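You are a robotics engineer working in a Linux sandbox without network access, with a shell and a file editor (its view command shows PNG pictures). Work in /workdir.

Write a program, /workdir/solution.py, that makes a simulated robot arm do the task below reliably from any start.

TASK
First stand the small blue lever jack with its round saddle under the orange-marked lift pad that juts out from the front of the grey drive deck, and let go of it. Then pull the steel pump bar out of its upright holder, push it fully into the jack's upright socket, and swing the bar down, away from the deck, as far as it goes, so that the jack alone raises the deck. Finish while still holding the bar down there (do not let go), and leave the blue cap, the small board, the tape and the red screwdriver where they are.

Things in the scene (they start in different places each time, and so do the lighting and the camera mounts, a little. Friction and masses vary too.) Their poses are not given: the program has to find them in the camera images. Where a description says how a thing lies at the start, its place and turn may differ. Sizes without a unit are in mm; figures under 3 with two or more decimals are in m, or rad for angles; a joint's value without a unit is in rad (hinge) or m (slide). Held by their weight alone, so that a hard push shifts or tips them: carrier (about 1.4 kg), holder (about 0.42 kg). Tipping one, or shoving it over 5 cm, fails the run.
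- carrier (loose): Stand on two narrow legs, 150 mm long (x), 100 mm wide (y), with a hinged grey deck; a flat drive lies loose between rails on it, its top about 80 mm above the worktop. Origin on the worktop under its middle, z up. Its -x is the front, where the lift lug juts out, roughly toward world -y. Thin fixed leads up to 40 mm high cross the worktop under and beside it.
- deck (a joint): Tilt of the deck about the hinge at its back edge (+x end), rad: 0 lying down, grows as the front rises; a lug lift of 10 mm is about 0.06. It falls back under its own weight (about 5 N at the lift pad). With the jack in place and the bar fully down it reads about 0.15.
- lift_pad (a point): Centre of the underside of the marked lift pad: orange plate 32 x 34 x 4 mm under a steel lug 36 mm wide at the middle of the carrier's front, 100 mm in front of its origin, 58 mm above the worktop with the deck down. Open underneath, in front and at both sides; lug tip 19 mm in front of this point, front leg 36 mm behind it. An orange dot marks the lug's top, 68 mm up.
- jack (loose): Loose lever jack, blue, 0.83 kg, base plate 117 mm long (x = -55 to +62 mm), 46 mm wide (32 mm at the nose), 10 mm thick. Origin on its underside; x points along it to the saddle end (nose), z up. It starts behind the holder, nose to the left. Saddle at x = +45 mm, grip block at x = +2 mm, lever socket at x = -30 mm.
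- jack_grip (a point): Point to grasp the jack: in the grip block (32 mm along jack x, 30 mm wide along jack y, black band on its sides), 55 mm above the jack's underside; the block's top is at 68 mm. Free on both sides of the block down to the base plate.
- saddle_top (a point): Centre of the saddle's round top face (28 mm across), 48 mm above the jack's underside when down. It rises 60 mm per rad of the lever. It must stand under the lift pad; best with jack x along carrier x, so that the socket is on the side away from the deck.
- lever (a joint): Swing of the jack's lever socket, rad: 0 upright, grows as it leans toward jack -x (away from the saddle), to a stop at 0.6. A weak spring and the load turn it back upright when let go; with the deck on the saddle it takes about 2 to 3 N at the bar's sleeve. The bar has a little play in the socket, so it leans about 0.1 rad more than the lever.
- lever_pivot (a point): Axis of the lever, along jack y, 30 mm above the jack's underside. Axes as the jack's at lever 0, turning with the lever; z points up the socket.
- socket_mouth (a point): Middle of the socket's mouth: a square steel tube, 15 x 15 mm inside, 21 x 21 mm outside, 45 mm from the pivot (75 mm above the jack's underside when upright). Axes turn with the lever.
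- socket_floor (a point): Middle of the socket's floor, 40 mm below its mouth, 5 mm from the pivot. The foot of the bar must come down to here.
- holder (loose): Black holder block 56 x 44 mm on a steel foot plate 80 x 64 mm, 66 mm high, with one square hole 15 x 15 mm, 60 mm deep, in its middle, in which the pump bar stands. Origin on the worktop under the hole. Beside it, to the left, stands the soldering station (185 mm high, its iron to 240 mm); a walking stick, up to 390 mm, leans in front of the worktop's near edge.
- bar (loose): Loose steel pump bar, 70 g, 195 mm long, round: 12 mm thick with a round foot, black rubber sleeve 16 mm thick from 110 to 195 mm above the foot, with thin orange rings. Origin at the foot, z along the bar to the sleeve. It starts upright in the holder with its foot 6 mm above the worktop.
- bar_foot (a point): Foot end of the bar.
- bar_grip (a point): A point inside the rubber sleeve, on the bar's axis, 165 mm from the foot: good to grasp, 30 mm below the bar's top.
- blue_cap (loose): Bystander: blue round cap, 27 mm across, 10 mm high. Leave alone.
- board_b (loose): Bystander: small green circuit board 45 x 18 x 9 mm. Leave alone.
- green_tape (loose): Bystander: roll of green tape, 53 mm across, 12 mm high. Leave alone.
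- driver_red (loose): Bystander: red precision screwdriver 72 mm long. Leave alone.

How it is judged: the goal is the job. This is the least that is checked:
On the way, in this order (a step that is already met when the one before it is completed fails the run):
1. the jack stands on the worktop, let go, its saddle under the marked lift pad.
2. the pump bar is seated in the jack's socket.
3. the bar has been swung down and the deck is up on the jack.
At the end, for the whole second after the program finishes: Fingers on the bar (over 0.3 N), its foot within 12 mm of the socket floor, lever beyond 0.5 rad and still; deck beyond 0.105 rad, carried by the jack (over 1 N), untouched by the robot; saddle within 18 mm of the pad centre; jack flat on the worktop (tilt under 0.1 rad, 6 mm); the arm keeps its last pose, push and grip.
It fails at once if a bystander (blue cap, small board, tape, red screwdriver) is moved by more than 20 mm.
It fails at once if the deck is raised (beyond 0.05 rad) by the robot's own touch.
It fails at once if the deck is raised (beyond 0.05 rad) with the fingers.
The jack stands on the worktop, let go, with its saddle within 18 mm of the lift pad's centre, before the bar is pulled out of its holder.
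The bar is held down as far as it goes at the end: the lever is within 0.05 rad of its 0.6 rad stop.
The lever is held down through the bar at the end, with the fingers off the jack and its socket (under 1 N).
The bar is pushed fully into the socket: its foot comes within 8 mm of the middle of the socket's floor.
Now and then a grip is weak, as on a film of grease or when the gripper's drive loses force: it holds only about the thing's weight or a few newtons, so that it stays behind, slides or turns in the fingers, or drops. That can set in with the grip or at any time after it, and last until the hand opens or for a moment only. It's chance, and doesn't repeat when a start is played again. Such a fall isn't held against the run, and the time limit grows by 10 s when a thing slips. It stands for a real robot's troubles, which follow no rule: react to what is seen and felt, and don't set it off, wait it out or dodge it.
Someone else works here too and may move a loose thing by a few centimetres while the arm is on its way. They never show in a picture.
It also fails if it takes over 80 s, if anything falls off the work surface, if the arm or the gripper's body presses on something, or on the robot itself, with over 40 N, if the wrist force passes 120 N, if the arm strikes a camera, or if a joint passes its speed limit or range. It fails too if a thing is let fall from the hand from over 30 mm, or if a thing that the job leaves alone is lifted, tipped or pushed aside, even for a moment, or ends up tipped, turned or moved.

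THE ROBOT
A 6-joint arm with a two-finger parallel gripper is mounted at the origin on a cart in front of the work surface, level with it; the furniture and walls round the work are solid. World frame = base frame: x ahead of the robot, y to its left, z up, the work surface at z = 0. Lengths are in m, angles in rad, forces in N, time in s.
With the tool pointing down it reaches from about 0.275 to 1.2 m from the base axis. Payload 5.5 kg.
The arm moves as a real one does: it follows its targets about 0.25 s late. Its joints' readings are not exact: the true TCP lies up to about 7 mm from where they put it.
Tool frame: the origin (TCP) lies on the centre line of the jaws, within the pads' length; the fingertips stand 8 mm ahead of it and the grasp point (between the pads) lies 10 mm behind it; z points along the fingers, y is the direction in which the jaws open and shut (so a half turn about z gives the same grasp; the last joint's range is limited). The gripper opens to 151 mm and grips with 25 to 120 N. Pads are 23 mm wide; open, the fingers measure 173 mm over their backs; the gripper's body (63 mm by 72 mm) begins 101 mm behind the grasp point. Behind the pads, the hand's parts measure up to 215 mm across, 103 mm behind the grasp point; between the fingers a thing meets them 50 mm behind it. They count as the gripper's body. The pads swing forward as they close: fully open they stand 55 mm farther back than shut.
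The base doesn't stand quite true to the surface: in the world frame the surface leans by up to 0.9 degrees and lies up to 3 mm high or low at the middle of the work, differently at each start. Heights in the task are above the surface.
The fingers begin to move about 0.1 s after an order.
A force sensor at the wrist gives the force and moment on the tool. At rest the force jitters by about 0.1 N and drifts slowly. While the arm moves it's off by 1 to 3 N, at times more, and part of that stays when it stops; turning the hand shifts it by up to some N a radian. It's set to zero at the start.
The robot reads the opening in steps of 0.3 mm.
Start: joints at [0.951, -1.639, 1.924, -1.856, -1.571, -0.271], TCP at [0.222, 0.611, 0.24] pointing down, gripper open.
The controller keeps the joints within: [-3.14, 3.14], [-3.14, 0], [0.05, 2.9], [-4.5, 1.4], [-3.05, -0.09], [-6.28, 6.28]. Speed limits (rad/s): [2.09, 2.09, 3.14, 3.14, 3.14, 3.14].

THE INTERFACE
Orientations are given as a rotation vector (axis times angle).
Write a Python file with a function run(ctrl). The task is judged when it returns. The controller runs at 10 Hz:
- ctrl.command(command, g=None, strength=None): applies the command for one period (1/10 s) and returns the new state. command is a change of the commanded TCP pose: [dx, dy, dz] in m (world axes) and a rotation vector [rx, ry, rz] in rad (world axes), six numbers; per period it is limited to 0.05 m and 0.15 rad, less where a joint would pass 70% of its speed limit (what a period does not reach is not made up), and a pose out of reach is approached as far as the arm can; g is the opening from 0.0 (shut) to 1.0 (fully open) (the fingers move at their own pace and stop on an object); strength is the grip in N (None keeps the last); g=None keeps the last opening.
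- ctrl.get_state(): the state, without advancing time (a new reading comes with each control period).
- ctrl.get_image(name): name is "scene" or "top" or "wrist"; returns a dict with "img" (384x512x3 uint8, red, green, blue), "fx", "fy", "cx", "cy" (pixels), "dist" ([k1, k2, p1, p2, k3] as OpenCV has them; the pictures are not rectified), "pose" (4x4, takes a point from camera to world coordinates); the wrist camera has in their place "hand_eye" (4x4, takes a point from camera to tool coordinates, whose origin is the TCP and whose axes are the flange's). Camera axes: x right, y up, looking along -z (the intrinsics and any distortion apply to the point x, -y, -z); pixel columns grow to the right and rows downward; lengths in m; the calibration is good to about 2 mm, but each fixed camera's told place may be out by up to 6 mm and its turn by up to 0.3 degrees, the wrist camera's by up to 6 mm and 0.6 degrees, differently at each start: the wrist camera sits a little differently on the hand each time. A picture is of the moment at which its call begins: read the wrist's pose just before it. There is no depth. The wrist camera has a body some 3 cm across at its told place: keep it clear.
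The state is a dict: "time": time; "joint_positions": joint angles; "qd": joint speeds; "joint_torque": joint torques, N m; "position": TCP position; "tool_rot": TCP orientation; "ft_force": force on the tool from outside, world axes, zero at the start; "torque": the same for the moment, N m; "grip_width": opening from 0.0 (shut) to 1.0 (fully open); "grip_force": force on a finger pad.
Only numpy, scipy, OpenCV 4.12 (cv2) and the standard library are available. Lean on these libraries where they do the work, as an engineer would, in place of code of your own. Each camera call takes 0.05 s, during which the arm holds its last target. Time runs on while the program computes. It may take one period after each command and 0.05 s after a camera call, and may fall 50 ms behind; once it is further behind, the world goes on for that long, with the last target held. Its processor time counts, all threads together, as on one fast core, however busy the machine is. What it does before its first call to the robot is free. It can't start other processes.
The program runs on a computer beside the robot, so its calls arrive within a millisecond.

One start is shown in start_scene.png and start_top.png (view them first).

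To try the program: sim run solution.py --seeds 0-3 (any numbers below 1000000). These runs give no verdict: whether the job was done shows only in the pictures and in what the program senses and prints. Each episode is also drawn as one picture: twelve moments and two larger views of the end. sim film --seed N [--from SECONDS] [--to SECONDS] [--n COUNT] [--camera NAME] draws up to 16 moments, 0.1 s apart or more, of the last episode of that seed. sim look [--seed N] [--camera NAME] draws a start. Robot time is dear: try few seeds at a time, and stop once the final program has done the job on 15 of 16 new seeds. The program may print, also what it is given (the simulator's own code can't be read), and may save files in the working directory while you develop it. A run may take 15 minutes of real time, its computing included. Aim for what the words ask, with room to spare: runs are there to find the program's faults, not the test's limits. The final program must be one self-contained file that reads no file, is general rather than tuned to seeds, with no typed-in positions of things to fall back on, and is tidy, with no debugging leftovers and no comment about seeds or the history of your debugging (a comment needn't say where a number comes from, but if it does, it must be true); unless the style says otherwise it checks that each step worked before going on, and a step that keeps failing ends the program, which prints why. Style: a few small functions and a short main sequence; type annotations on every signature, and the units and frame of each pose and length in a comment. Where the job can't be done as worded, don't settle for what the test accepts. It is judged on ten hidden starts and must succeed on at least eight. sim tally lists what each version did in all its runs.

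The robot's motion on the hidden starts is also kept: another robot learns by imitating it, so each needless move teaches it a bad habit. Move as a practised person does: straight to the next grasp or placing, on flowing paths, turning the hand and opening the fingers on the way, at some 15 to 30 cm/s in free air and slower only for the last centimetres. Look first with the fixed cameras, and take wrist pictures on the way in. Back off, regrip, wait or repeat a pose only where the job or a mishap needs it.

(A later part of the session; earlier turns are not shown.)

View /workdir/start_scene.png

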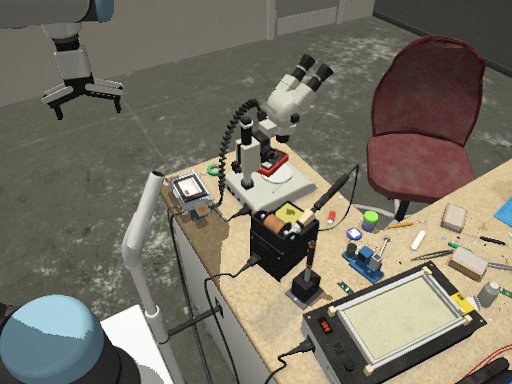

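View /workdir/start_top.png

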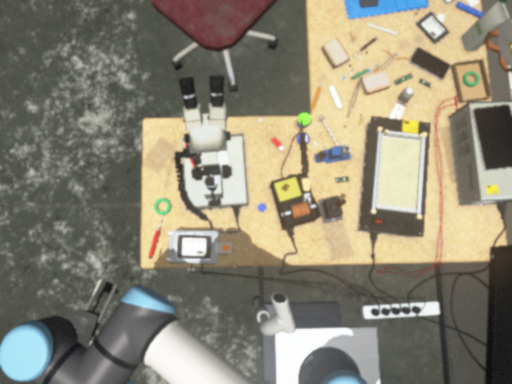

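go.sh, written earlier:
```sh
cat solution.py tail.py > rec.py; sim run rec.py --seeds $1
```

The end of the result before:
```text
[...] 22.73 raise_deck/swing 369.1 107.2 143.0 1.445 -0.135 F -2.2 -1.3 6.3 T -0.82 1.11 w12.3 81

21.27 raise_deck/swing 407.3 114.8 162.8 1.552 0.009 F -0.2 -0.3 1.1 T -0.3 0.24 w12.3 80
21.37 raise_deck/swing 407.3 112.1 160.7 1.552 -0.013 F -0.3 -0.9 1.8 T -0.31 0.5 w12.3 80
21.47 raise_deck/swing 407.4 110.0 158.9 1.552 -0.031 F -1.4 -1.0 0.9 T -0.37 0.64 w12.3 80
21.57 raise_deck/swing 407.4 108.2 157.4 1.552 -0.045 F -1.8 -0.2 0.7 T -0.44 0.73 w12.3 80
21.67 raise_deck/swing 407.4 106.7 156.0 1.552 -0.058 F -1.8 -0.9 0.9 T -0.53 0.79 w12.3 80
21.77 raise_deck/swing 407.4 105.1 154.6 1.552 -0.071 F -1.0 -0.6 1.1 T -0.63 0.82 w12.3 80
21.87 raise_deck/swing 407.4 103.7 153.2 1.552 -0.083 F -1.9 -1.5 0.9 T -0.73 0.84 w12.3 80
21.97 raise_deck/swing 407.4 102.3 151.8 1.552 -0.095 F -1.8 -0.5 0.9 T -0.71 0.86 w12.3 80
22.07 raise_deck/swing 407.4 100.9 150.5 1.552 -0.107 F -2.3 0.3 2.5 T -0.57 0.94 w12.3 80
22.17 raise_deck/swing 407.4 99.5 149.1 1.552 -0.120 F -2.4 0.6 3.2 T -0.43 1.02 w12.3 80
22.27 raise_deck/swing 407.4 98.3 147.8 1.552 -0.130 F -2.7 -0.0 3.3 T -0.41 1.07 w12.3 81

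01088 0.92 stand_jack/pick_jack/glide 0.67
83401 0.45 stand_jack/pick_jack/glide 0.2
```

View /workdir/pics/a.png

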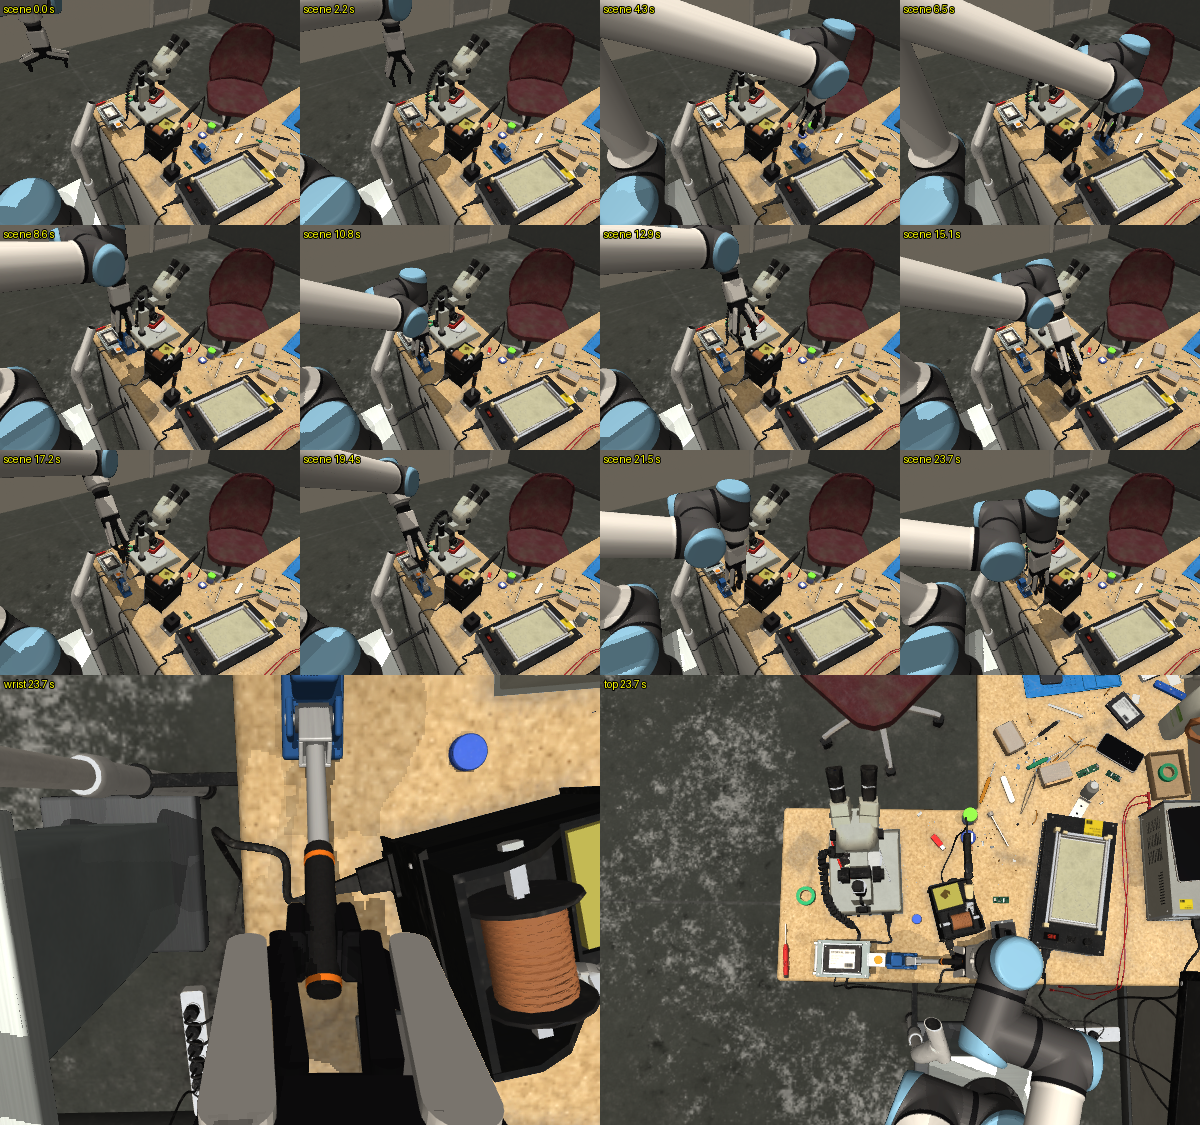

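```bash
cd /workdir && cat -n solution.py | sed -n 1,420p
```

```bash
cd /workdir && cat -n solution.py | sed -n 421,900p; cat go.sh tail.py summ.py
```

```text
     1	"""Stand the jack under the lift pad, seat the pump bar in its socket and swing the bar down.
     2	
     3	A pose is (x, y, z, yaw, pitch, roll) in m and rad, and a frame is the same as a 4x4 matrix; both
     4	are in the world unless said otherwise. The hand frame has its origin at the TCP, x toward the
     5	wrist camera and z toward the wrist, so a hand that points straight down has no pitch or roll.
     6	The jack's frame is the task's, the bar's is the task's moved up to the grip point, and the pad's
     7	lies on the worktop under the lift pad, with the carrier's axes.
     8	"""
     9	from __future__ import annotations
    10	
    11	from collections import Counter
    12	from dataclasses import dataclass, replace
    13	from itertools import product
    14	from typing import Any, Callable, Iterator
    15	
    16	import cv2
    17	import numpy as np
    18	from scipy.interpolate import BSpline
    19	from scipy.spatial import ConvexHull
    20	from scipy.spatial.transform import Rotation
    21	
    22	Array = np.ndarray
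    23	MM = 1e-3  # m
    24	PERIOD = 0.1  # s
    25	FLIP = np.diag([1.0, -1.0, -1.0, 1.0])  # half turn about x: tool <-> hand, told <-> OpenCV camera axes
    26	ORANGE, BLUE, GREY, BLACK, OTHER = range(5)
    27	EDGE_BIAS = 0.25  # px by which edges show inside their true place
    28	
    29	
    30	class Mishap(Exception):
    31	    """A step did not work out and may be tried again; the message says why."""
    32	
    33	
    34	class Stuck(Exception):
    35	    """The job cannot go on; the message says why."""
    36	
    37	
    38	def frame(pose: Array) -> Array:
    39	    """4x4 frame of a pose."""
    40	    matrix = np.eye(4)
    41	    matrix[:3, :3] = Rotation.from_euler("ZYX", pose[3:]).as_matrix()
    42	    matrix[:3, 3] = pose[:3]
    43	    return matrix
    44	
    45	
    46	def pose_of(matrix: Array) -> Array:
    47	    """Pose of a 4x4 frame."""
    48	    return np.r_[matrix[:3, 3], Rotation.from_matrix(matrix[:3, :3]).as_euler("ZYX")]
    49	
    50	
    51	def shift(x: float = 0, y: float = 0, z: float = 0, yaw: float = 0, pitch: float = 0) -> Array:
    52	    """4x4 transform that moves by x, y, z (m) and then turns (rad)."""
    53	    return frame(np.array([x, y, z, yaw, pitch, 0.0]))
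    54	
    55	
    56	def raised(matrix: Array, by: float) -> Array:
    57	    """A frame moved up by `by` (m) in the world."""
    58	    return shift(z=by) @ matrix
    59	
    60	
    61	def at_height(matrix: Array, z: float) -> Array:
    62	    """A frame moved up or down to the world height z (m)."""
    63	    return raised(matrix, z - matrix[2, 3])
    64	
    65	
    66	def apart(first: Array, second: Array) -> float:
    67	    """Horizontal distance (m) between two frames."""
    68	    return float(np.linalg.norm(first[:2, 3] - second[:2, 3]))
    69	
    70	
    71	# ---------------------------------------------------------------- shapes
    72	
    73	def box(x0: float, x1: float, y0: float, y1: float, z0: float, z1: float) -> Array:
    74	    """Corners of a box as two stacked rings, in the thing's frame; mm in, m out."""
    75	    return MM * np.array([[(x0, y0, z), (x1, y0, z), (x1, y1, z), (x0, y1, z)] for z in (z0, z1)])
    76	
    77	
    78	def lathe(x: float, *profile: tuple[float, float]) -> Array:
    79	    """Stacked rings of an upright round part at x with a (z, radius) profile; mm in, m out."""
    80	    turn = np.linspace(0, 2 * np.pi, 16, endpoint=False)
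    81	    return MM * np.array([np.c_[x + r * np.cos(turn), r * np.sin(turn), np.full(16, z)] for z, r in profile])
    82	
    83	
    84	def along(starts: Array, ends: Array, spacing: float) -> Array:
    85	    """Rows of (point, direction) spread over line segments, `spacing` (m) apart."""
    86	    rows = []
    87	    for start, end in zip(starts.reshape(-1, 3), ends.reshape(-1, 3)):
    88	        count = int(np.ceil(np.linalg.norm(end - start) / spacing))
    89	        rows += [np.r_[start + (end - start) * (k + 0.5) / count, end - start] for k in range(count)]
    90	    return np.array(rows)
    91	
    92	
    93	class Shape:
    94	    """A thing as coloured convex parts (m, its own frame). Parts of colour OTHER only hide others."""
    95	
    96	    def __init__(self, *parts: tuple[int, Array]) -> None:
    97	        self.faces = [np.unique(ConvexHull(rings.reshape(-1, 3)).equations.round(7), axis=0) for _, rings in parts]
    98	        self.colours = np.array([colour for colour, _ in parts] + [OTHER])
    99	        edges = [np.r_[along(rings, np.roll(rings, 1, axis=1), 3 * MM), along(rings[:-1], rings[1:], 4 * MM)]
   100	                 for _, rings in parts]
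   101	        part = np.repeat(np.arange(len(parts)), [len(rows) for rows in edges])
   102	        coloured = self.colours[part] != OTHER
   103	        self.edges, self.part = np.concatenate(edges)[coloured], part[coloured]
   104	
   105	    def first_hit(self, eye: Array, points: Array) -> Array:
   106	        """Index of the part that each ray from the eye through a point meets first, -1 for none."""
   107	        nearest, part = np.full(len(points), np.inf), np.full(len(points), -1)
   108	        for index, faces in enumerate(self.faces):
   109	            slope = faces[:, :3] @ (points - eye).T
   110	            reach = -(faces[:, :3] @ eye + faces[:, 3])[:, None] / (slope + 1e-15)
   111	            enter = np.where(slope < 0, reach, 0).max(axis=0)
   112	            hit = (enter < np.where(slope < 0, np.inf, reach).min(axis=0)) & (enter < nearest)
   113	            nearest[hit], part[hit] = enter[hit], index
   114	        return part
   115	
   116	    def outline(self, eye: Array) -> tuple[Array, Array, Array]:
   117	        """Points, outward normals and inner colours of the colour borders seen from the eye (m, own frame)."""
   118	        points = self.edges[:, :3]
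   119	        normals = np.cross(self.edges[:, 3:], points - eye)
   120	        normals /= np.linalg.norm(normals, axis=1, keepdims=True)
   121	        ahead, behind = (self.first_hit(eye, points + side * 0.02 * MM * normals) for side in (1, -1))
   122	        normals[ahead == self.part] *= -1
   123	        seen = ((ahead == self.part) | (behind == self.part)) & (self.colours[ahead] != self.colours[behind])
   124	        return points[seen], normals[seen], self.colours[self.part[seen]]
   125	
   126	
   127	class Silhouette(Shape):
   128	    """Black borders of the open hand, given for one finger as lines (mm, tool frame) and mirrored."""
   129	
   130	    def __init__(self, lines: Array, origin: Array) -> None:
   131	        both = np.r_[lines, (lines * [1, -1, 1])[:, ::-1]] * MM - origin
   132	        self.edges = along(both[:, 0], both[:, 1], 1.5 * MM)
   133	
   134	    def outline(self, eye: Array) -> tuple[Array, Array, Array]:
   135	        normals = np.cross(self.edges[:, 3:], self.edges[:, :3] - eye)
   136	        normals /= np.linalg.norm(normals, axis=1, keepdims=True)
   137	        return self.edges[:, :3], normals, np.full(len(normals), BLACK)
   138	
   139	
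   140	OPEN_HAND = np.array([  # mm, tool frame
   141	    [(10.4, -86.3, -77.9), (11.5, -85.2, -49.9)], [(11.8, -84.4, -49.0), (11.9, -80.4, -48.9)],
   142	    [(11.0, -75.3, -48.1), (-11.0, -75.5, -47.9)], [(13.5, -56.0, -97.9), (13.9, -17.0, -111.5)],
   143	    [(8.4, -7.1, -116.9), (8.1, -1.9, -116.4)], [(21.1, -51.3, -122.4), (20.9, -78.1, -113.5)],
   144	    [(18.0, -15.7, -139.3), (22.7, -15.9, -137.1)]])
   145	JACK_PARTS = (
   146	    (BLUE, box(-55, 29, -23, 23, 0, 10)), (BLUE, box(29, 62, -16, 16, 0, 10)), (BLUE, box(-14, 18, -15, 15, 10, 68)),
   147	    (BLUE, box(-44, -18, 14, 19, 10, 42)), (BLUE, box(-44, -18, -19, -14, 10, 42)),
   148	    (OTHER, box(-10, 14, -15.1, 15.1, 35, 60)), (GREY, box(-40.5, -19.5, -10.5, 10.5, 22, 75)),
   149	    (BLACK, lathe(45, (10, 12.4), (37, 12.4))), (BLACK, lathe(45, (37, 13.8), (48, 13.8))))
   150	BAR_PARTS = (
   151	    (GREY, lathe(0, (-165, 1.5), (-163.2, 4.3), (-159, 6), (-55, 6))), (BLACK, lathe(0, (-55, 8), (-48, 8))),
   152	    (ORANGE, lathe(0, (-48, 8.7), (-44.4, 8.7))), (BLACK, lathe(0, (-44.4, 8), (23.2, 8))),
   153	    (ORANGE, lathe(0, (23.2, 8.7), (26.6, 8.7))), (BLACK, lathe(0, (26.6, 8), (30, 8))))
   154	JACK = Shape(*JACK_PARTS)
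   155	PLACED_JACK = Shape(*JACK_PARTS, (OTHER, box(24, 200, -24, 24, 48, 68)))
   156	PAD = Shape((ORANGE, lathe(-0.5, (68, 11.2), (68.3, 11.2))), (GREY, box(-19, 28, -18, 18, 62, 68)),
   157	            (GREY, box(25, 175, -49.5, 49.5, 64, 70)))
   158	STANDING_BAR = Shape(*BAR_PARTS, (OTHER, box(-8, 8, -8, 8, -166, -105)))
   159	BAR_TOP = Shape((BLACK, lathe(0, (15, 8), (23.2, 8))), (OTHER, lathe(0, (-55, 8), (15, 8))), *BAR_PARTS[4:])
   160	HELD_BAR = Shape(*BAR_PARTS, (OTHER, box(-9, 9, -9, 9, -25, 18)))
   161	
   162	
   163	# ---------------------------------------------------------------- vision
   164	
   165	@dataclass
   166	class View:
   167	    """A picture with its calibration; `camera` is its frame (OpenCV axes) in the world or the hand."""
   168	    shot: dict[str, Any]
   169	    camera: Array
   170	
   171	    @property
   172	    def lens(self) -> tuple[Array, Array]:
   173	        shot = self.shot
   174	        return np.array([[shot["fx"], 0, shot["cx"]], [0, shot["fy"], shot["cy"]], [0, 0, 1]]), np.array(shot["dist"])
   175	
   176	    def project(self, points: Array, body: Array) -> Array:
   177	        """Pixels of points (m) given in the frame `body`."""
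   178	        relative = np.linalg.solve(self.camera, body)
   179	        local = points @ relative[:3, :3].T + relative[:3, 3]
   180	        return cv2.projectPoints(local, np.zeros(3), np.zeros(3), *self.lens)[0][:, 0]
   181	
   182	    def on_plane(self, pixel: Array, height: float) -> Array:
   183	        """Point (m) where a pixel's ray meets the plane z = height (m)."""
   184	        ray = self.camera[:3, :3] @ np.r_[cv2.undistortPoints(pixel.reshape(1, 1, 2), *self.lens).ravel(), 1]
   185	        return self.camera[:3, 3] + ray * (height - self.camera[2, 3]) / ray[2]
   186	
   187	
   188	@dataclass
   189	class Estimate:
   190	    """A pose, its covariance, and the share of the outline that the picture bore out."""
   191	    pose: Array
   192	    covariance: Array
   193	    score: float = 0.0
   194	
   195	    @property
   196	    def frame(self) -> Array:
   197	        return frame(self.pose)
   198	
   199	    @property
   200	    def level(self) -> Array:
   201	        """The frame without its pitch and roll."""
   202	        return shift(*self.pose[:4])
   203	
   204	    def loosened(self, metres: float, radians: float) -> Estimate:
   205	        return Estimate(self.pose, self.covariance + np.diag([metres ** 2] * 3 + [radians ** 2] * 3))
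   206	
   207	
   208	def guess(pose: Array, *sigmas: float) -> Estimate:
   209	    """An estimate from a pose and its six standard deviations (m, rad)."""
   210	    return Estimate(pose, np.diag(np.square(sigmas)))
   211	
   212	
   213	def without_glare(image: Array) -> Array:
   214	    """The picture less the veil that the bright worktop lays over the dark things on it."""
   215	    darkest = cv2.erode(cv2.blur(image, (3, 3)), np.ones((91, 91), np.uint8))
   216	    return cv2.subtract(image, cv2.convertScaleAbs(cv2.blur(np.minimum(darkest, 60), (45, 45)), alpha=0.7))
   217	
   218	
   219	def likeness(rgb: Array, colour: int) -> Array:
   220	    """How well (0 to 1) each pixel has the colour, in light or shade."""
   221	    r, g, b = np.moveaxis(rgb.astype(np.float32), -1, 0)
   222	    warmth = (r - b) / (r + b + 20)
   223	    if colour == ORANGE:
   224	        level = np.minimum((warmth - 0.25) / 0.2, (g - b) / (r + 20) / 0.15)
   225	    elif colour == BLUE:
   226	        level = (-warmth - 0.08) / 0.2
   227	    elif colour == GREY:
   228	        level = np.minimum((0.2 - np.abs(warmth)) / 0.12, (g - 22) / 25)
   229	    else:
   230	        level = np.log(110 / (np.maximum(r, b) + 1)) / 2
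   231	    return np.clip(level, 0, 1)
   232	
   233	
   234	def find_edges(image: Array, pixels: Array, normals: Array, colours: Array, reach: int) -> tuple[Array, Array]:
   235	    """Distance (px) along each normal to where its colour ends, and whether such an edge was found."""
   236	    offsets = np.arange(-reach - 2, reach + 3.0)
   237	    grid = (pixels[:, None] + offsets[:, None] * normals[:, None]).astype(np.float32)
   238	    rgb = cv2.remap(image, grid, None, cv2.INTER_CUBIC, borderMode=cv2.BORDER_REPLICATE).astype(np.float32)
   239	    level = np.zeros(rgb.shape[:2])
   240	    for colour in np.unique(colours):
   241	        level[colours == colour] = likeness(rgb[colours == colour], colour)
   242	    drop = np.maximum(level[:, :-4], level[:, 1:-3]) - np.minimum(level[:, 4:], level[:, 3:-1])
   243	    contrast = np.linalg.norm(rgb[:, 2:] - rgb[:, :-2], axis=2)
   244	    before, middle, after = contrast[:, :-2], contrast[:, 1:-1], contrast[:, 2:]
   245	    merit = drop * ((middle >= before) & (middle > after) & (middle > 10) & (drop > 0.25))
   246	    merit *= middle ** 0.25 / (1 + (offsets[2:-2] / reach) ** 2)
   247	    best = np.arange(len(pixels)), merit.argmax(axis=1)
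   248	    fraction = 0.5 * (after - before)[best] / np.maximum((2 * middle - before - after)[best], 1e-6)
   249	    return offsets[2:-2][best[1]] + np.clip(fraction, -0.5, 0.5) + EDGE_BIAS, merit[best] > 0
   250	
   251	
   252	def fit(shape: Shape, prior: Estimate, view: View, reaches: tuple[int, ...] = (10, 5, 3)) -> Estimate:
   253	    """Refine a pose by laying the shape's outline on the picture's edges, searched `reaches` (px) away."""
   254	    pose, stiffness, image = prior.pose.copy(), np.linalg.inv(prior.covariance), view.shot["img"]
   255	    for reach in reaches:
   256	        body = frame(pose)
   257	        points, normals, colours = shape.outline(np.linalg.solve(body, view.camera)[:3, 3])
   258	        if len(points) < 20:
   259	            return Estimate(prior.pose, prior.covariance)
   260	        pixels = view.project(points, body)
   261	        inside = np.all((pixels > 2) & (pixels < np.array(image.shape[1::-1]) - 3), axis=1)
   262	        if inside.mean() < 0.2:
   263	            return Estimate(prior.pose, prior.covariance)
   264	        points, normals, colours, pixels = points[inside], normals[inside], colours[inside], pixels[inside]
   265	        across = view.project(points + MM * normals, body) - pixels
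   266	        across /= np.linalg.norm(across, axis=1, keepdims=True)
   267	        gaps, found = find_edges(image, pixels, across, colours, reach)
   268	        moved = np.array([view.project(points, frame(pose + 1e-5 * axis)) for axis in np.eye(6)])
   269	        jacobian = np.sum((moved - pixels) * across, axis=2).T / 1e-5
   270	        step = np.zeros(6)
   271	        for scale in np.geomspace(reach, reach / 4, 6):
   272	            weights = 0.5 * found / (1 + ((gaps - jacobian @ step) / scale) ** 2) ** 2
   273	            information = stiffness + jacobian.T * weights @ jacobian
   274	            step = np.linalg.solve(information, jacobian.T @ (weights * gaps) + stiffness @ (prior.pose - pose))
   275	        pose += step
   276	    agree = found & (np.abs(gaps - jacobian @ step) < 1)
   277	    shares = [agree[colours == colour].sum() / (np.sum(colours == colour) + 2) for colour in set(colours)]
   278	    return Estimate(pose, np.linalg.inv(information), np.mean(shares))
   279	
   280	
   281	@dataclass
   282	class Kind:
   283	    """How to pick a thing out: by a patch of colour whose middle is near `spot` (m, its own frame)."""
   284	    name: str
   285	    shape: Shape
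   286	    colour: int
   287	    spot: tuple[float, float, float]
   288	    area: tuple[float, float]  # least and most that the patch shows, mm^2
   289	    yaw_sigma: float  # rad
   290	    lean_sigma: float  # rad
   291	
   292	
   293	A_JACK = Kind("jack", JACK, BLUE, (-0.002, 0, 0.03), (1500, 9000), 0.3, 0.01)
   294	A_PLACED_JACK = replace(A_JACK, shape=PLACED_JACK, yaw_sigma=0.1)
   295	A_PAD = Kind("lift pad", PAD, ORANGE, (0, 0, 0.068), (120, 700), 0.2, 0.01)
   296	A_BAR = Kind("bar", STANDING_BAR, ORANGE, (0, 0, -0.046), (15, 250), 0.001, 0.03)
   297	A_BAR_TOP = Kind("bar", BAR_TOP, ORANGE, (0.004, 0, 0.025), (15, 250), 0.001, 0.006)  # when the rest may be hidden
   298	
   299	
   300	def patches(kind: Kind, view: View, height: float) -> Iterator[Array]:
   301	    """Middles (m, on the plane z = height) of the patches that have the kind's colour and size."""
   302	    level = likeness(view.shot["img"], kind.colour)
   303	    for threshold in (0.65, 0.3):
   304	        _, _, stats, centres = cv2.connectedComponentsWithStats((level > threshold).astype(np.uint8))
   305	        for index in np.flatnonzero(stats[1:, cv2.CC_STAT_AREA] > 2) + 1:
   306	            point = view.on_plane(centres[index], height)
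   307	            pixel_size = np.linalg.norm(point - view.camera[:3, 3]) / view.shot["fx"] / MM
   308	            if kind.area[0] < stats[index, cv2.CC_STAT_AREA] * pixel_size ** 2 < kind.area[1]:
   309	                yield point
   310	
   311	
   312	def search(kind: Kind, view: View, near: Array, radius: float) -> Estimate:
   313	    """Best fit of the kind within `radius` (m) of the pose `near`, at that pose's height."""
   314	    best, tried = guess(near, *[radius] * 6), []
   315	    spot = (frame(near) @ [*kind.spot, 1])[:3]
   316	    for point in patches(kind, view, spot[2]):
   317	        if np.linalg.norm(point - spot) < radius and all(np.linalg.norm(point - old) > 0.008 for old in tried):
   318	            tried.append(point)
   319	            prior = guess(near + np.r_[point - spot, 0, 0, 0], 0.015, 0.015, 0.005,
   320	                          kind.yaw_sigma, kind.lean_sigma, kind.lean_sigma)
   321	            reach = int(np.clip(0.02 * view.shot["fx"] / np.linalg.norm(point - view.camera[:3, 3]), 4, 24))
   322	            found = fit(kind.shape, prior, view, (reach, reach, reach // 2, 3))
   323	            best = max(best, found, key=lambda estimate: estimate.score)
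   324	    return best
   325	
   326	
   327	def track(kind: Kind, last: Estimate, view: View) -> Estimate:
   328	    """Follow a standing thing in a wrist picture, also if it has been moved; keep `last` if it is not seen."""
   329	    found = fit(kind.shape, last.loosened(1 * MM, 0.001), view)
   330	    if found.score < 0.6:
   331	        elsewhere = search(kind, view, last.pose, 0.06)
   332	        if elsewhere.score > found.score + 0.1:
   333	            found = elsewhere
   334	    return found if found.score > 0.4 else last
   335	
   336	
   337	def slid(shape: Shape, before: Estimate, after: Estimate, view: View) -> bool:
   338	    """Whether a held thing is seen to have moved in the fingers."""
   339	    points = shape.edges[::10, :3]
   340	    moved = np.linalg.norm(view.project(points, after.frame) - view.project(points, before.frame), axis=1)
   341	    return after.score > 0.4 and np.median(moved) > 2.5
   342	
   343	
   344	def wrist_mount(shot: dict[str, Any]) -> Array:
   345	    """The wrist camera's frame in the hand, corrected by where it sees the open fingers."""
   346	    told = np.array(shot["hand_eye"]) @ FLIP
   347	    place = told[:3, 3]
   348	    prior = guess(np.r_[place, 0, 0, 0], *[3 * MM] * 3, *[0.005] * 3)
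   349	    hand = fit(Silhouette(OPEN_HAND, place), prior, View(shot, told), (30, 16, 8, 4, 3))
   350	    return FLIP @ np.linalg.solve(hand.frame @ shift(*-place), told) if hand.score > 0.5 else FLIP @ told
   351	
   352	
   353	# ---------------------------------------------------------------- arm
   354	
   355	FULL_OPENING = 0.151  # m
   356	TURN_RADIUS = 0.2  # m of path that one rad of turn counts for
   357	ACCELERATION = 0.45  # m/s^2
   358	
   359	
   360	class Robot:
   361	    """The controller, moved by hand frames in the world."""
   362	
   363	    def __init__(self, ctrl: Any) -> None:
   364	        self.ctrl = ctrl
   365	        self.state = ctrl.get_state()
   366	        self.target = self.hand
   367	        self.strength = 0.0  # N, last ordered
   368	        self.mount = wrist_mount(ctrl.get_image("wrist"))
   369	
   370	    @property
   371	    def hand(self) -> Array:
   372	        matrix = shift(*self.state["position"])
   373	        matrix[:3, :3] = Rotation.from_rotvec(self.state["tool_rot"]).as_matrix()
   374	        return matrix @ FLIP
   375	
   376	    @property
   377	    def force(self) -> Array:
   378	        """Force on the tool (N, world axes)."""
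   379	        return np.array(self.state["ft_force"])
   380	
   381	    @property
   382	    def width(self) -> float:
   383	        """Opening of the fingers (m)."""
   384	        return self.state["grip_width"] * FULL_OPENING
   385	
   386	    @property
   387	    def firm(self) -> bool:
   388	        """Whether the fingers press about as hard as they were told to."""
   389	        return self.state["grip_force"] > 0.7 * self.strength
   390	
   391	    def step(self, target: Array, opening: float | None = None, strength: float | None = None) -> None:
   392	        """Command a hand frame for one period, and if given an opening (m) and a grip strength (N)."""
   393	        turn = Rotation.from_matrix(target[:3, :3] @ self.target[:3, :3].T).as_rotvec()
   394	        self.state = self.ctrl.command(np.r_[target[:3, 3] - self.target[:3, 3], turn],
   395	                                       None if opening is None else opening / FULL_OPENING, strength)
   396	        self.target = target
   397	
   398	    def glide(self, route: Callable[[], list[Array]], speed: float = 0.3, last: float = 0.02,
   399	              slow: float = 0.08, opening: float | None = None) -> Iterator[int]:
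   400	        """Move along a curve guided by the hand frames of `route`, which is asked anew each period.
   401	
   402	        Runs at `speed` (m/s), over the `last` m at `slow` (m/s), and yields each period's number.
   403	        """
   404	        start, samples = pose_of(self.target), np.linspace(0, 1, 200)
   405	        scale = np.array([1, 1, 1, TURN_RADIUS, TURN_RADIUS, TURN_RADIUS])
   406	        progress, pace, count, done = 0.0, 0.02, 0, False
   407	        while not done:
   408	            guides = np.array([start] + [pose_of(guide) for guide in route()])
   409	            degree = min(2, len(guides) - 1)
   410	            curve = BSpline(np.pad(np.linspace(0, 1, len(guides) - degree + 1), degree, "edge"), guides, degree)
   411	            length = np.r_[0, np.cumsum(np.linalg.norm(np.diff(curve(samples), axis=0) * scale, axis=1))]
   412	            left = length[-1] - np.interp(progress, samples, length)
   413	            pace = min(speed, pace + 1.5 * ACCELERATION * PERIOD, 0.015 + np.sqrt(ACCELERATION * left),
   414	                       np.sqrt(slow ** 2 + 2 * ACCELERATION * max(left - last - pace * PERIOD, 0)))
   415	            ahead = np.interp(length[-1] - left + pace * PERIOD, length, samples)
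   416	            now = pose_of(self.target)
   417	            change = curve(ahead) - now
   418	            share = min(1.0, (pace * PERIOD + 5 * MM) / (np.linalg.norm(change * scale) + 1e-9))
   419	            if share == 1:  # otherwise the goal has moved: get back on the curve before going on
   420	                progress, done = ahead, ahead >= 1
```

```text
   421	            self.step(frame(now + share * change), opening)
   422	            count += 1
   423	            yield count
   424	
   425	    def move(self, *guides: Array, speed: float = 0.3, slow: float = 0.08) -> None:
   426	        """Glide along a fixed route of hand frames at `speed`, ending at `slow` (m/s)."""
   427	        for _ in self.glide(lambda: list(guides), speed, slow=slow):
   428	            pass
   429	
   430	    def arrive(self, within: float) -> None:
   431	        """Let the lagging arm come `within` (m) of its target."""
   432	        for _ in range(6):
   433	            if np.linalg.norm(self.hand[:3, 3] - self.target[:3, 3]) < within:
   434	                return
   435	            self.step(self.target)
   436	
   437	    def feel_down(self, depth: float, speed: float, force: float) -> bool:
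   438	        """Go down by up to `depth` (m) at `speed` (m/s); stop, and say so, if the upward force passes `force` (N)."""
   439	        bottom = self.target[2, 3] - depth
   440	        while self.force[2] < force:
   441	            if self.target[2, 3] <= bottom + 1e-6:
   442	                return False
   443	            self.step(at_height(self.target, max(bottom, self.target[2, 3] - speed * PERIOD)))
   444	        self.step(at_height(self.target, max(self.target[2, 3], self.hand[2, 3])))
   445	        return True
   446	
   447	    def close(self, width: float, strength: float, name: str) -> None:
   448	        """Grip, with `strength` (N), a thing that is `width` (m) wide."""
   449	        self.strength = strength
   450	        for _ in range(6):
   451	            self.step(self.target, 0.0, strength)
   452	            if self.firm:
   453	                break
   454	        if not width - 8 * MM < self.width < width + 3 * MM:
   455	            raise Mishap(f"the fingers missed the {name}")
   456	
   457	    def let_go(self, opening: float) -> None:
   458	        """Open the fingers to `opening` (m) and wait until they are nearly there."""
   459	        for _ in range(6):
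   460	            if self.width > opening - 0.015:
   461	                return
   462	            self.step(self.target, opening)
   463	
   464	    def wrist_views(self) -> tuple[View, View]:
   465	        """One wrist picture, for things that stand in the world and for things in the hand."""
   466	        hand, shot = self.hand, self.ctrl.get_image("wrist")
   467	        return View(shot, hand @ self.mount), View(shot, self.mount)
   468	
   469	    def fixed_view(self, name: str) -> View:
   470	        """A picture of a fixed camera, for things that stand in the world."""
   471	        shot = self.ctrl.get_image(name)
   472	        return View({**shot, "img": without_glare(shot["img"])}, np.array(shot["pose"]) @ FLIP)
   473	
   474	
   475	# ---------------------------------------------------------------- the job
   476	
   477	SADDLE = shift(x=0.045, z=0.048)  # saddle top in the jack
   478	SOCKET_FLOOR = shift(x=-0.030, z=0.035)  # in the jack
   479	SOCKET_DEPTH = 0.040  # m
   480	FOOT = shift(z=-0.165)  # in the bar
   481	BAR_IN_HOLDER, HOLDER_DEPTH = 0.171, 0.060  # m: the bar's grip point above the worktop; the hole
   482	BAR_PLAY = 0.12  # rad that the bar leans in the socket before the lever turns
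   483	FEEL_FROM, STOP_FROM, STOP_BY = 0.70, 0.76, 0.85  # rad of bar lean: start to feel; where the stop may be felt
   484	JACK_OPENING, BAR_OPENING = 0.060, 0.050  # m
   485	JACK_STRENGTH, BAR_STRENGTH = 100.0, 80.0  # N
   486	CARRY_HEIGHT = 0.24  # m, jack's underside: over the bar and the soldering station
   487	CLEAR_HEIGHT = 0.28  # m, empty hand's TCP: over the soldering iron
   488	# The walking stick limits the arm: the wrist passes just over it while the jack is set down, and the
   489	# shoulder meets it if the base turns far to the right. So the jack is held high and the hand leans left.
   490	JACK_GRIP_HEIGHT = 0.058  # m, TCP above the jack's underside
   491	BASE_LIMIT = -0.36  # rad
   492	WRIST_OFFSET, WRIST_HEIGHT = 0.174, 0.391  # m, wrist centre beside the arm's plane and behind the TCP
   493	TRIES = 4
   494	
   495	
   496	@dataclass
   497	class Bench:
   498	    """Latest estimates of the things in the world, and how far the job has come."""
   499	    jack: Estimate
   500	    pad: Estimate
   501	    bar: Estimate
   502	    held: Estimate | None = None  # the gripped thing, in the hand frame
   503	    placed: bool = False  # the jack stands under the pad
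   504	    seated: bool = False  # the bar is in the socket
   505	    raised: bool = False  # the bar is held down
   506	
   507	
   508	def survey(kind: Kind, views: list[View], height: float = 0.0, yaws: tuple[float, ...] = (np.pi / 2,)) -> Estimate:
   509	    """Find a thing anywhere on the worktop ahead, with its origin at `height` (m) and about one of `yaws` (rad)."""
   510	    best = guess(np.zeros(6), *[1.0] * 6)
   511	    for view, yaw in product(views, yaws):
   512	        if best.score < 0.6:
   513	            found = search(kind, view, np.array([0.55, 0.1, height, yaw, 0, 0]), 0.35)
   514	            best = max(best, found, key=lambda estimate: estimate.score)
   515	    if best.score < 0.3:
   516	        raise Stuck(f"the {kind.name} is not to be seen standing on the worktop")
   517	    return guess(np.r_[best.pose[:4], 0, 0], 0.01, 0.01, 0.005, kind.yaw_sigma / 4, 0.01, 0.01)
   518	
   519	
   520	def least_lean(hand: Array) -> float:
   521	    """Least pitch (rad) that keeps the base within its limit, for a hand at this upright frame."""
   522	    beside = np.array([-np.sin(BASE_LIMIT), np.cos(BASE_LIMIT), 0])
   523	    return (WRIST_OFFSET - beside @ hand[:3, 3]) / (WRIST_HEIGHT * max(beside @ hand[:3, 0], 0.5))
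   524	
   525	
   526	def put_back(robot: Robot, bench: Bench, point: Array, height: float, unloaded: float) -> None:
   527	    """Lower a slipping thing until its `point` (own frame) is at `height` (m) or the force is `unloaded` (N)."""
   528	    drop = (robot.target @ bench.held.frame @ point)[2, 3] - height
   529	    for _ in robot.glide(lambda bottom=raised(robot.target, 3 * MM - drop): [bottom], 0.2, slow=0.03):
   530	        if robot.force[2] > unloaded + 8:
   531	            break
   532	    robot.arrive(3 * MM)
   533	    robot.feel_down(0.006, 0.02, unloaded)
   534	
   535	
   536	def pick_jack(robot: Robot, bench: Bench) -> None:
   537	    """Reach for the jack, following it with the wrist camera, and grip it."""
   538	    start = robot.target
   539	    distance = apart(start, bench.jack.frame)
   540	
   541	    def route() -> list[Array]:
   542	        grasp = bench.jack.level @ shift(z=JACK_GRIP_HEIGHT)
   543	        grasp = grasp @ shift(pitch=np.clip(least_lean(grasp), 0, 0.3))
   544	        if distance > 0.06:
   545	            return [at_height(start, CLEAR_HEIGHT), at_height(grasp, CLEAR_HEIGHT + 0.01), raised(grasp, 0.10), grasp]
   546	        if distance > 0.008:
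   547	            return [at_height(start, max(start[2, 3], 0.11)), raised(grasp, 0.05), grasp]
   548	        return [grasp]
   549	
   550	    for count in robot.glide(route, opening=JACK_OPENING):
   551	        if count % 2 and apart(robot.hand, bench.jack.frame) < 0.15:
   552	            bench.jack = track(A_JACK, bench.jack, robot.wrist_views()[0])
   553	    robot.arrive(6 * MM)
   554	    robot.close(0.030, JACK_STRENGTH, "jack")
   555	    in_hand = pose_of(np.linalg.solve(robot.hand, bench.jack.frame))
   556	    bench.held = fit(JACK, guess(in_hand, 2 * MM, 3 * MM, MM, 0.03, 0.005, 0.01), robot.wrist_views()[1])
   557	
   558	
   559	def watch_jack(robot: Robot, bench: Bench, view: View) -> bool:
   560	    """Update the held jack from a wrist picture (hand frame) and tell whether its grip is sound."""
   561	    seen = fit(JACK, bench.held.loosened(4 * MM, 0.02), view, (14, 7, 3))
   562	    if slid(JACK, bench.held, seen, view):
   563	        bench.held = seen
   564	        return False
   565	    return robot.firm
   566	
   567	
   568	def set_jack(robot: Robot, bench: Bench) -> None:
   569	    """Carry the gripped jack over, slip its saddle under the pad nose first, and set it down."""
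   570	    start = robot.target
   571	    near = apart(bench.jack.frame @ SADDLE, bench.pad.frame) < 0.05
   572	
   573	    def hand_at(short: float, lift: float, dip: float) -> Array:
   574	        """Hand frame with the saddle `short` (m) of the pad, `lift` (m) up and the nose down by `dip` (rad)."""
   575	        saddle = bench.pad.level @ shift(x=-short, z=SADDLE[2, 3] + lift, pitch=dip)
   576	        return saddle @ np.linalg.inv(bench.held.frame @ SADDLE)
   577	
   578	    def route() -> list[Array]:
   579	        end = [hand_at(0.001, 0.006, 0), hand_at(0.001, 0.003, 0)]
   580	        if near:
   581	            return [raised(start, 0.004)] + end
   582	        return [raised(start, 0.06), raised(start, CARRY_HEIGHT), hand_at(0.045, CARRY_HEIGHT, 0.05),
   583	                hand_at(0.043, 0.07, 0.17), hand_at(0.042, 0.025, 0.17), hand_at(0.042, 0.007, 0.17),
   584	                hand_at(0.018, 0.007, 0.08)] + end
   585	
   586	    for count in robot.glide(route, last=0.09, slow=0.09):
   587	        if robot.width < 0.02:
   588	            find_jack(robot, bench)
   589	            raise Mishap("the jack slipped out of the fingers")
   590	        if count % 2 and robot.firm:
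   591	            continue
   592	        outside, inside = robot.wrist_views()
   593	        if not watch_jack(robot, bench, inside) and apart(robot.hand, start) < 0.005:
   594	            robot.step(shift(z=robot.hand[2, 3] - start[2, 3]) @ start)
   595	            robot.arrive(3 * MM)
   596	            watch_jack(robot, bench, robot.wrist_views()[1])
   597	            put_back(robot, bench, np.eye(4), bench.jack.pose[2], -4.0)
   598	            raise Mishap("the grip on the jack was weak")
   599	        if apart(robot.hand, bench.pad.frame) < 0.2:
   600	            bench.pad = track(A_PAD, bench.pad, outside)
   601	    robot.arrive(2 * MM)
   602	    stands = robot.feel_down(0.012, 0.008, -4.0)
   603	    bench.jack = guess(pose_of(robot.hand @ bench.held.frame), MM, MM, MM, 0.01, 0.005, 0.005)
   604	    if not stands:
   605	        raise Stuck("the jack does not come to stand on the worktop")
   606	
   607	
   608	def find_jack(robot: Robot, bench: Bench) -> None:
   609	    """Open the hand and find the jack where it has stayed behind or fallen."""
   610	    robot.let_go(JACK_OPENING)
   611	    if robot.hand[2, 3] > 0.14 or apart(robot.hand, bench.jack.frame) > 0.02:
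   612	        robot.move(at_height(robot.target, CLEAR_HEIGHT))
   613	        views = [robot.wrist_views()[0], robot.fixed_view("scene"), robot.fixed_view("top")]
   614	        bench.jack = survey(A_JACK, views, bench.jack.pose[2], (1.57, 0.9, 2.2, 0.2, 2.9))
   615	
   616	
   617	def stand_jack(robot: Robot, bench: Bench) -> None:
   618	    """Step 1: the jack stands, let go, with its saddle under the pad."""
   619	    robot.let_go(JACK_OPENING)
   620	    pick_jack(robot, bench)
   621	    set_jack(robot, bench)
   622	    robot.let_go(JACK_OPENING)
   623	    view = robot.wrist_views()[0]
   624	    bench.jack, bench.pad = track(A_PLACED_JACK, bench.jack, view), track(A_PAD, bench.pad, view)
   625	    miss = apart(bench.jack.frame @ SADDLE, bench.pad.frame)
   626	    if miss > 8 * MM:
   627	        raise Mishap(f"the saddle stands {miss / MM:.0f} mm from the pad")
   628	    bench.placed = True
   629	    upright = np.r_[bench.bar.pose[:2], bench.jack.pose[2] + BAR_IN_HOLDER, bench.jack.pose[3], 0, 0]
   630	    bench.bar = guess(upright, 0.01, 0.01, 2 * MM, 0.001, 0.006, 0.006)
   631	
   632	
   633	def check_jack(robot: Robot, bench: Bench) -> None:
   634	    """See in the scene picture that nobody has moved the placed jack or the carrier."""
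   635	    view = robot.fixed_view("scene")
   636	    jack, pad = search(A_PLACED_JACK, view, bench.jack.pose, 0.06), search(A_PAD, view, bench.pad.pose, 0.06)
   637	    if min(jack.score, pad.score) > 0.5 and apart(jack.frame @ SADDLE, pad.frame) > 0.013:
   638	        bench.jack, bench.pad, bench.placed = jack.loosened(0.01, 0.01), pad.loosened(0.01, 0.01), False
   639	        raise Mishap("the saddle is no longer under the pad")
   640	
   641	
   642	def bar_at(floor: Array, lean: float) -> Array:
   643	    """Frame of the seated bar leaning by `lean` (rad): it takes up its play first, then turns the lever.
   644	
   645	    `floor` is the upright socket's floor; the lever's axis lies 5 mm below it and the foot stays 2 mm off it.
   646	    """
   647	    play = min(lean, BAR_PLAY)
   648	    foot = floor @ shift(z=-0.005, pitch=play - lean) @ shift(z=0.029, pitch=-play) @ shift(z=-0.022)
   649	    return foot @ np.linalg.inv(FOOT)
   650	
   651	
   652	def reach_bar(robot: Robot, bench: Bench) -> None:
   653	    """Put the open fingers round the standing bar, with the hand leaning so that the whole swing is in reach."""
   654	    start, floor = robot.target, bench.jack.level @ SOCKET_FLOOR
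   655	    lean = max(0.6, STOP_BY + least_lean(shift(*bar_at(floor, STOP_BY)[:3, 3], bench.jack.pose[3])) - 0.04)
   656	
   657	    def route() -> list[Array]:
   658	        bar = bench.bar.level
   659	        if bench.seated:  # it leans as its play allows, and the jaws will centre it sideways
   660	            bar = floor @ shift(pitch=np.linalg.solve(floor, bar)[0, 3] / -FOOT[2, 3]) @ np.linalg.inv(FOOT)
   661	        grasp = bar @ shift(pitch=lean) @ shift(z=-0.010)
   662	        if start[2, 3] < 0.1:
   663	            return [raised(start, 0.08), at_height(start, CLEAR_HEIGHT) @ shift(pitch=0.15),
   664	                    grasp @ shift(z=0.13), grasp @ shift(z=0.05), grasp]
   665	        if abs(np.linalg.solve(grasp, start)[1, 3]) > 0.012:
   666	            return [start @ shift(z=0.08), grasp @ shift(z=0.08), grasp]
   667	        return [grasp]
   668	
   669	    for count in robot.glide(route, opening=BAR_OPENING):
   670	        if count % 2 and apart(robot.hand, bench.bar.frame) < 0.15:
   671	            bench.bar = track(A_BAR if bench.seated else A_BAR_TOP, bench.bar, robot.wrist_views()[0])
   672	
   673	
   674	def grip_bar(robot: Robot, bench: Bench) -> None:
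   675	    """Close on the bar and see how it lies in the hand."""
   676	    robot.arrive(4 * MM)
   677	    robot.close(0.016, BAR_STRENGTH, "bar")
   678	    in_hand = pose_of(np.linalg.solve(robot.hand, bench.bar.frame)) * [1, 0, 1, 0, 1, 0]
   679	    bench.held = fit(HELD_BAR, guess(in_hand, MM, 0.5 * MM, MM, 0.001, 0.01, 0.01), robot.wrist_views()[1])
   680	
   681	
   682	def watch_bar(robot: Robot, bench: Bench) -> bool:
   683	    """Update the held bar from a wrist picture and tell whether its grip is sound."""
   684	    view = robot.wrist_views()[1]
   685	    steady = fit(HELD_BAR, bench.held.loosened(0.1 * MM, 0.001), view, (5, 3))
   686	    loose = fit(HELD_BAR, guess(bench.held.pose, 5 * MM, 0.5 * MM, 5 * MM, 0.001, 0.05, 0.005), view, (30, 15, 6, 3))
   687	    if loose.score > steady.score - 0.02 and slid(HELD_BAR, bench.held, loose, view):
   688	        bench.held = loose
   689	        return False
   690	    bench.held = steady
   691	    return robot.firm
   692	
   693	
   694	def find_bar(robot: Robot, bench: Bench) -> None:
   695	    """Open the hand and find the bar that has left it, standing in the socket or the holder."""
   696	    robot.let_go(BAR_OPENING)
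   697	    bench.held = None
   698	    in_socket = pose_of(bar_at(bench.jack.level @ SOCKET_FLOOR, 0))
   699	    for view in (robot.wrist_views()[0], robot.fixed_view("scene")):
   700	        for kind, pose, seated in ((A_BAR, in_socket, True), (A_BAR_TOP, bench.bar.pose, False)):
   701	            seen = search(kind, view, pose, 0.04)
   702	            if seen.score > 0.4 and seated >= bench.seated:
   703	                bench.bar, bench.seated = seen.loosened(3 * MM, 0), seated
   704	                return
   705	    raise Stuck("the bar has fallen and stands neither in the holder nor in the socket")
   706	
   707	
   708	def over_socket(bench: Bench, height: float) -> Array:
   709	    """Hand frame with the held bar upright and its foot `height` (m) above the socket's floor."""
   710	    return bench.jack.level @ SOCKET_FLOOR @ shift(z=height) @ np.linalg.inv(bench.held.frame @ FOOT)
   711	
   712	
   713	def carry_bar(robot: Robot, bench: Bench) -> None:
   714	    """Pull the gripped bar out of its holder and take it round the soldering station to the socket's mouth."""
   715	    start = robot.target
   716	
   717	    def route() -> list[Array]:
   718	        over = over_socket(bench, SOCKET_DEPTH + 0.038)
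   719	        corner = shift(y=start[1, 3] - over[1, 3]) @ over
   720	        return [raised(start, 0.06), at_height(start, over[2, 3]), corner, over,
   721	                over_socket(bench, SOCKET_DEPTH + 0.02), over_socket(bench, SOCKET_DEPTH + 0.008)]
   722	
   723	    for count in robot.glide(route, slow=0.06):
   724	        if robot.width < 0.006:
   725	            find_bar(robot, bench)
   726	            raise Mishap("the bar slipped out of the fingers")
   727	        if (count % 2 == 0 or not robot.firm) and not watch_bar(robot, bench):
   728	            if apart(robot.target, start) < MM and robot.hand[2, 3] - start[2, 3] < HOLDER_DEPTH / 2:
   729	                put_back(robot, bench, np.eye(4), bench.bar.pose[2], 3.0)
   730	                raise Mishap("the grip on the bar was weak")
   731	
   732	
   733	def insert_bar(robot: Robot, bench: Bench) -> None:
   734	    """Push the bar down from the socket's mouth to its floor; aim again if it lands on the rim."""
   735	    for _ in range(TRIES):
   736	        robot.arrive(4 * MM)
   737	        contact = robot.force[2] + 4.0  # N
   738	        if not (robot.feel_down(0.014, 0.03, contact + 4) or robot.feel_down(0.027, 0.07, contact + 4)):
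   739	            robot.arrive(5 * MM)
   740	            robot.feel_down(0.012, 0.012, contact)
   741	        if robot.width < 0.006:
   742	            return find_bar(robot, bench)
   743	        sound = watch_bar(robot, bench)
   744	        if abs(robot.hand[2, 3] - over_socket(bench, 0)[2, 3] - 2 * MM) < 6 * MM:
   745	            bench.seated = True
   746	            return None if sound else find_bar(robot, bench)
   747	        for _ in robot.glide(lambda: [over_socket(bench, SOCKET_DEPTH + 0.008)], 0.1):
   748	            bench.jack = fit(PLACED_JACK, bench.jack.loosened(MM, 0.002), robot.wrist_views()[0])
   749	    raise Stuck("the bar does not go into the socket")
   750	
   751	
   752	def seat_bar(robot: Robot, bench: Bench) -> None:
   753	    """Step 2: the bar is taken from its holder and seated in the socket."""
   754	    robot.let_go(BAR_OPENING)
   755	    reach_bar(robot, bench)
   756	    check_jack(robot, bench)
   757	    grip_bar(robot, bench)
   758	    carry_bar(robot, bench)
   759	    insert_bar(robot, bench)
   760	
   761	
   762	def swing(robot: Robot, bench: Bench, hand_at: Callable[[float], Array]) -> None:
   763	    """Swing the seated bar down until the lever's stop pushes back; `hand_at` gives the hand frame for a lean (rad)."""
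   764	    grip = bench.held
   765	
   766	    def check_grip() -> None:
   767	        if robot.width < 0.006 or not watch_bar(robot, bench) or abs(bench.held.pose[4] - grip.pose[4]) > 0.03:
   768	            raise Mishap("the bar slipped in the fingers")
   769	
   770	    for count in robot.glide(lambda: [hand_at(lean) for lean in np.linspace(0.06, FEEL_FROM, 12)], 0.16, last=0.0):
   771	        if count % 3 == 0 or not robot.firm:
   772	            check_grip()
   773	    lifting, forces = [], []  # N, upward on the hand
   774	    for lean in np.arange(FEEL_FROM, STOP_BY + 0.02, 0.012) + 0.012:
   775	        robot.step(hand_at(lean))
   776	        reached = -pose_of(robot.hand @ grip.frame)[4]
   777	        forces.append(robot.force[2])
   778	        if reached < STOP_FROM:
   779	            lifting.append(forces[-1])
   780	        elif np.mean(forces[-2:]) > np.median(lifting[-5:]) + 1.5:
   781	            robot.step(hand_at(reached + 0.01))
   782	            return check_grip()
   783	        if not robot.firm or robot.state["joint_positions"][0] < BASE_LIMIT - 0.005:
   784	            break
   785	    check_grip()
   786	    raise Mishap("the lever's stop was not felt")
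   787	
   788	
   789	def raise_deck(robot: Robot, bench: Bench) -> None:
   790	    """Step 3: the bar is held down against the lever's stop. After a mishap it is left upright in the socket."""
   791	    if bench.held is None:
   792	        reach_bar(robot, bench)
   793	        grip_bar(robot, bench)
   794	    grip = bench.held
   795	    floor = shift(*(robot.hand @ grip.frame @ FOOT)[:3, 3], bench.jack.pose[3])
   796	
   797	    def hand_at(lean: float) -> Array:
   798	        return bar_at(floor, lean) @ np.linalg.inv(grip.frame)
   799	
   800	    try:
   801	        swing(robot, bench, hand_at)
   802	        bench.raised = True
   803	    except Mishap:
   804	        lag = max(0.0, bench.held.pose[4] - grip.pose[4])  # rad by which the bar stayed behind the hand
   805	        if robot.width < 0.006:
   806	            robot.let_go(BAR_OPENING)
   807	        leans = np.linspace(-pose_of(robot.target @ grip.frame)[4], lag, 10)[1:]
   808	        robot.move(*[hand_at(lean) for lean in leans], speed=0.16)
   809	        robot.arrive(3 * MM)
   810	        find_bar(robot, bench)
   811	        raise
   812	
   813	
   814	def run(ctrl: Any) -> None:
   815	    robot = Robot(ctrl)
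   816	    mishaps: Counter[str] = Counter()
   817	    try:
   818	        views = [robot.fixed_view("scene"), robot.fixed_view("top")]
   819	        bench = Bench(survey(A_JACK, views), survey(A_PAD, views), survey(A_BAR, views[:1], BAR_IN_HOLDER))
   820	        while not bench.raised:
   821	            step = raise_deck if bench.seated else seat_bar if bench.placed else stand_jack
   822	            try:
   823	                step(robot, bench)
   824	            except Mishap as mishap:
   825	                mishaps[step.__name__] += 1
   826	                if mishaps[step.__name__] == TRIES:
   827	                    raise Stuck(f"{mishap}, on the last of {TRIES} tries") from mishap
   828	                print(f"Trying again: {mishap}.")
   829	        print("Done: the bar is held down at the lever's stop.")
   830	    except Stuck as reason:
   831	        print(f"Stopped: {reason}.")
cat solution.py tail.py > rec.py; sim run rec.py --seeds $1


# ---- development recorder
_run = run
def run(ctrl):
    import pickle, sys, zlib
    LOG = []; B = []
    class Rec:
        def get_state(s): return ctrl.get_state()
        def command(s, c, g=None, strength=None):
            f = sys._getframe(1); names = []
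            while f and f.f_code.co_name != '_run' and len(names) < 8:
                names.append(f.f_code.co_name)
                if 'bench' in f.f_locals and not B: B.append(f.f_locals['bench'])
                f = f.f_back
            st = ctrl.command(c, g, strength)
            LOG.append(dict(s=st, c=c, tag='/'.join(n for n in names[::-1] if n not in ('step', 'run', '<module>', 'attempt', 'main')), b={k: (v.pose.copy(), v.score) for k, v in vars(B[0]).items() if hasattr(v, 'pose')} if B else {}))
            return st
        def get_image(s, n):
            if not LOG: LOG.append(dict(s=ctrl.get_state(), c=np.zeros(6), tag='start', b={}))
            im = ctrl.get_image(n); LOG[-1][n] = im; return im
    try: _run(Rec())
    finally:
        key = '%05d' % int(LOG[0]['top']['pose'][0, 3] * 1e6 % 1e5) if 'top' in LOG[0] else '%05d' % int(LOG[0]['scene']['pose'][0, 3] * 1e6 % 1e5)
        pickle.dump(LOG, open(f'data/run{key}.pkl', 'wb')); print('log', key)
from dev import *;import solution as S,sys,re
def hand(e):
    H=np.eye(4);H[:3,:3]=R.from_rotvec(e['s']['tool_rot']).as_matrix();H[:3,3]=e['s']['position'];return H@F4
for key in re.findall(r'log (\d+)',open('out.txt').read()):
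    L=pickle.load(open(f'data/run{key}.pkl','rb'));o=key+f" q1min {min(e['s']['joint_positions'][0] for e in L):.3f}"
    for k in('jack','pad','bar'):
        tag={'jack':'pick_jack','pad':'set_jack','bar':'pick_bar'}[k];E=[e['b'][k] for e in L if tag in e['tag'] and k in e['b']]
        if E:o+=f" {k} mv{np.linalg.norm(E[-1][0][:2]-L[1]['b'][k][0][:2])*1e3:.0f} z{E[-1][0][2]*1e3:.1f} s{E[-1][1]:.2f}"
    E=[e for e in L if 'set_jack' in e['tag']]
    if E:o+=f" | setF {max(e['s']['ft_force'][2] for e in E[5:]+E[-1:]):.0f} z{(hand(E[-1])@S.frame(E[-1]['b']['held'][0]))[2,3]*1e3:.1f}"
    E=[e for e in L if 'insert_bar' in e['tag']]
    if E:
        e=E[-1];f=np.linalg.inv(S.shift(*e['b']['jack'][0][:4])@S.SOCKET_FLOOR)@hand(e)@S.frame(e['b']['held'][0])@S.FOOT
        fd=[x for x in E if 'feel' in x['tag']] or E
        o+=f" | miss {S.apart(S.frame(e['b']['jack'][0])@S.SADDLE,S.frame(e['b']['pad'][0]))*1e3:.1f} floor {f[2,3]*1e3:.1f} F{max(x['s']['ft_force'][2] for x in fd):.0f} lat{max(np.linalg.norm(x['s']['ft_force'][:2]) for x in fd):.1f} held {e['b']['held'][0][4]:.3f} s{e['b']['held'][1]:.2f}"
    E=[e for e in L if 'swing' in e['tag'] and 'held' in e['b']]
    if E:e=E[-1];o+=f" | lean {-S.pose_of(hand(e)@S.frame(e['b']['held'][0]))[4]:.3f} F{e['s']['ft_force'].round(1)}"
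    print(o)
```

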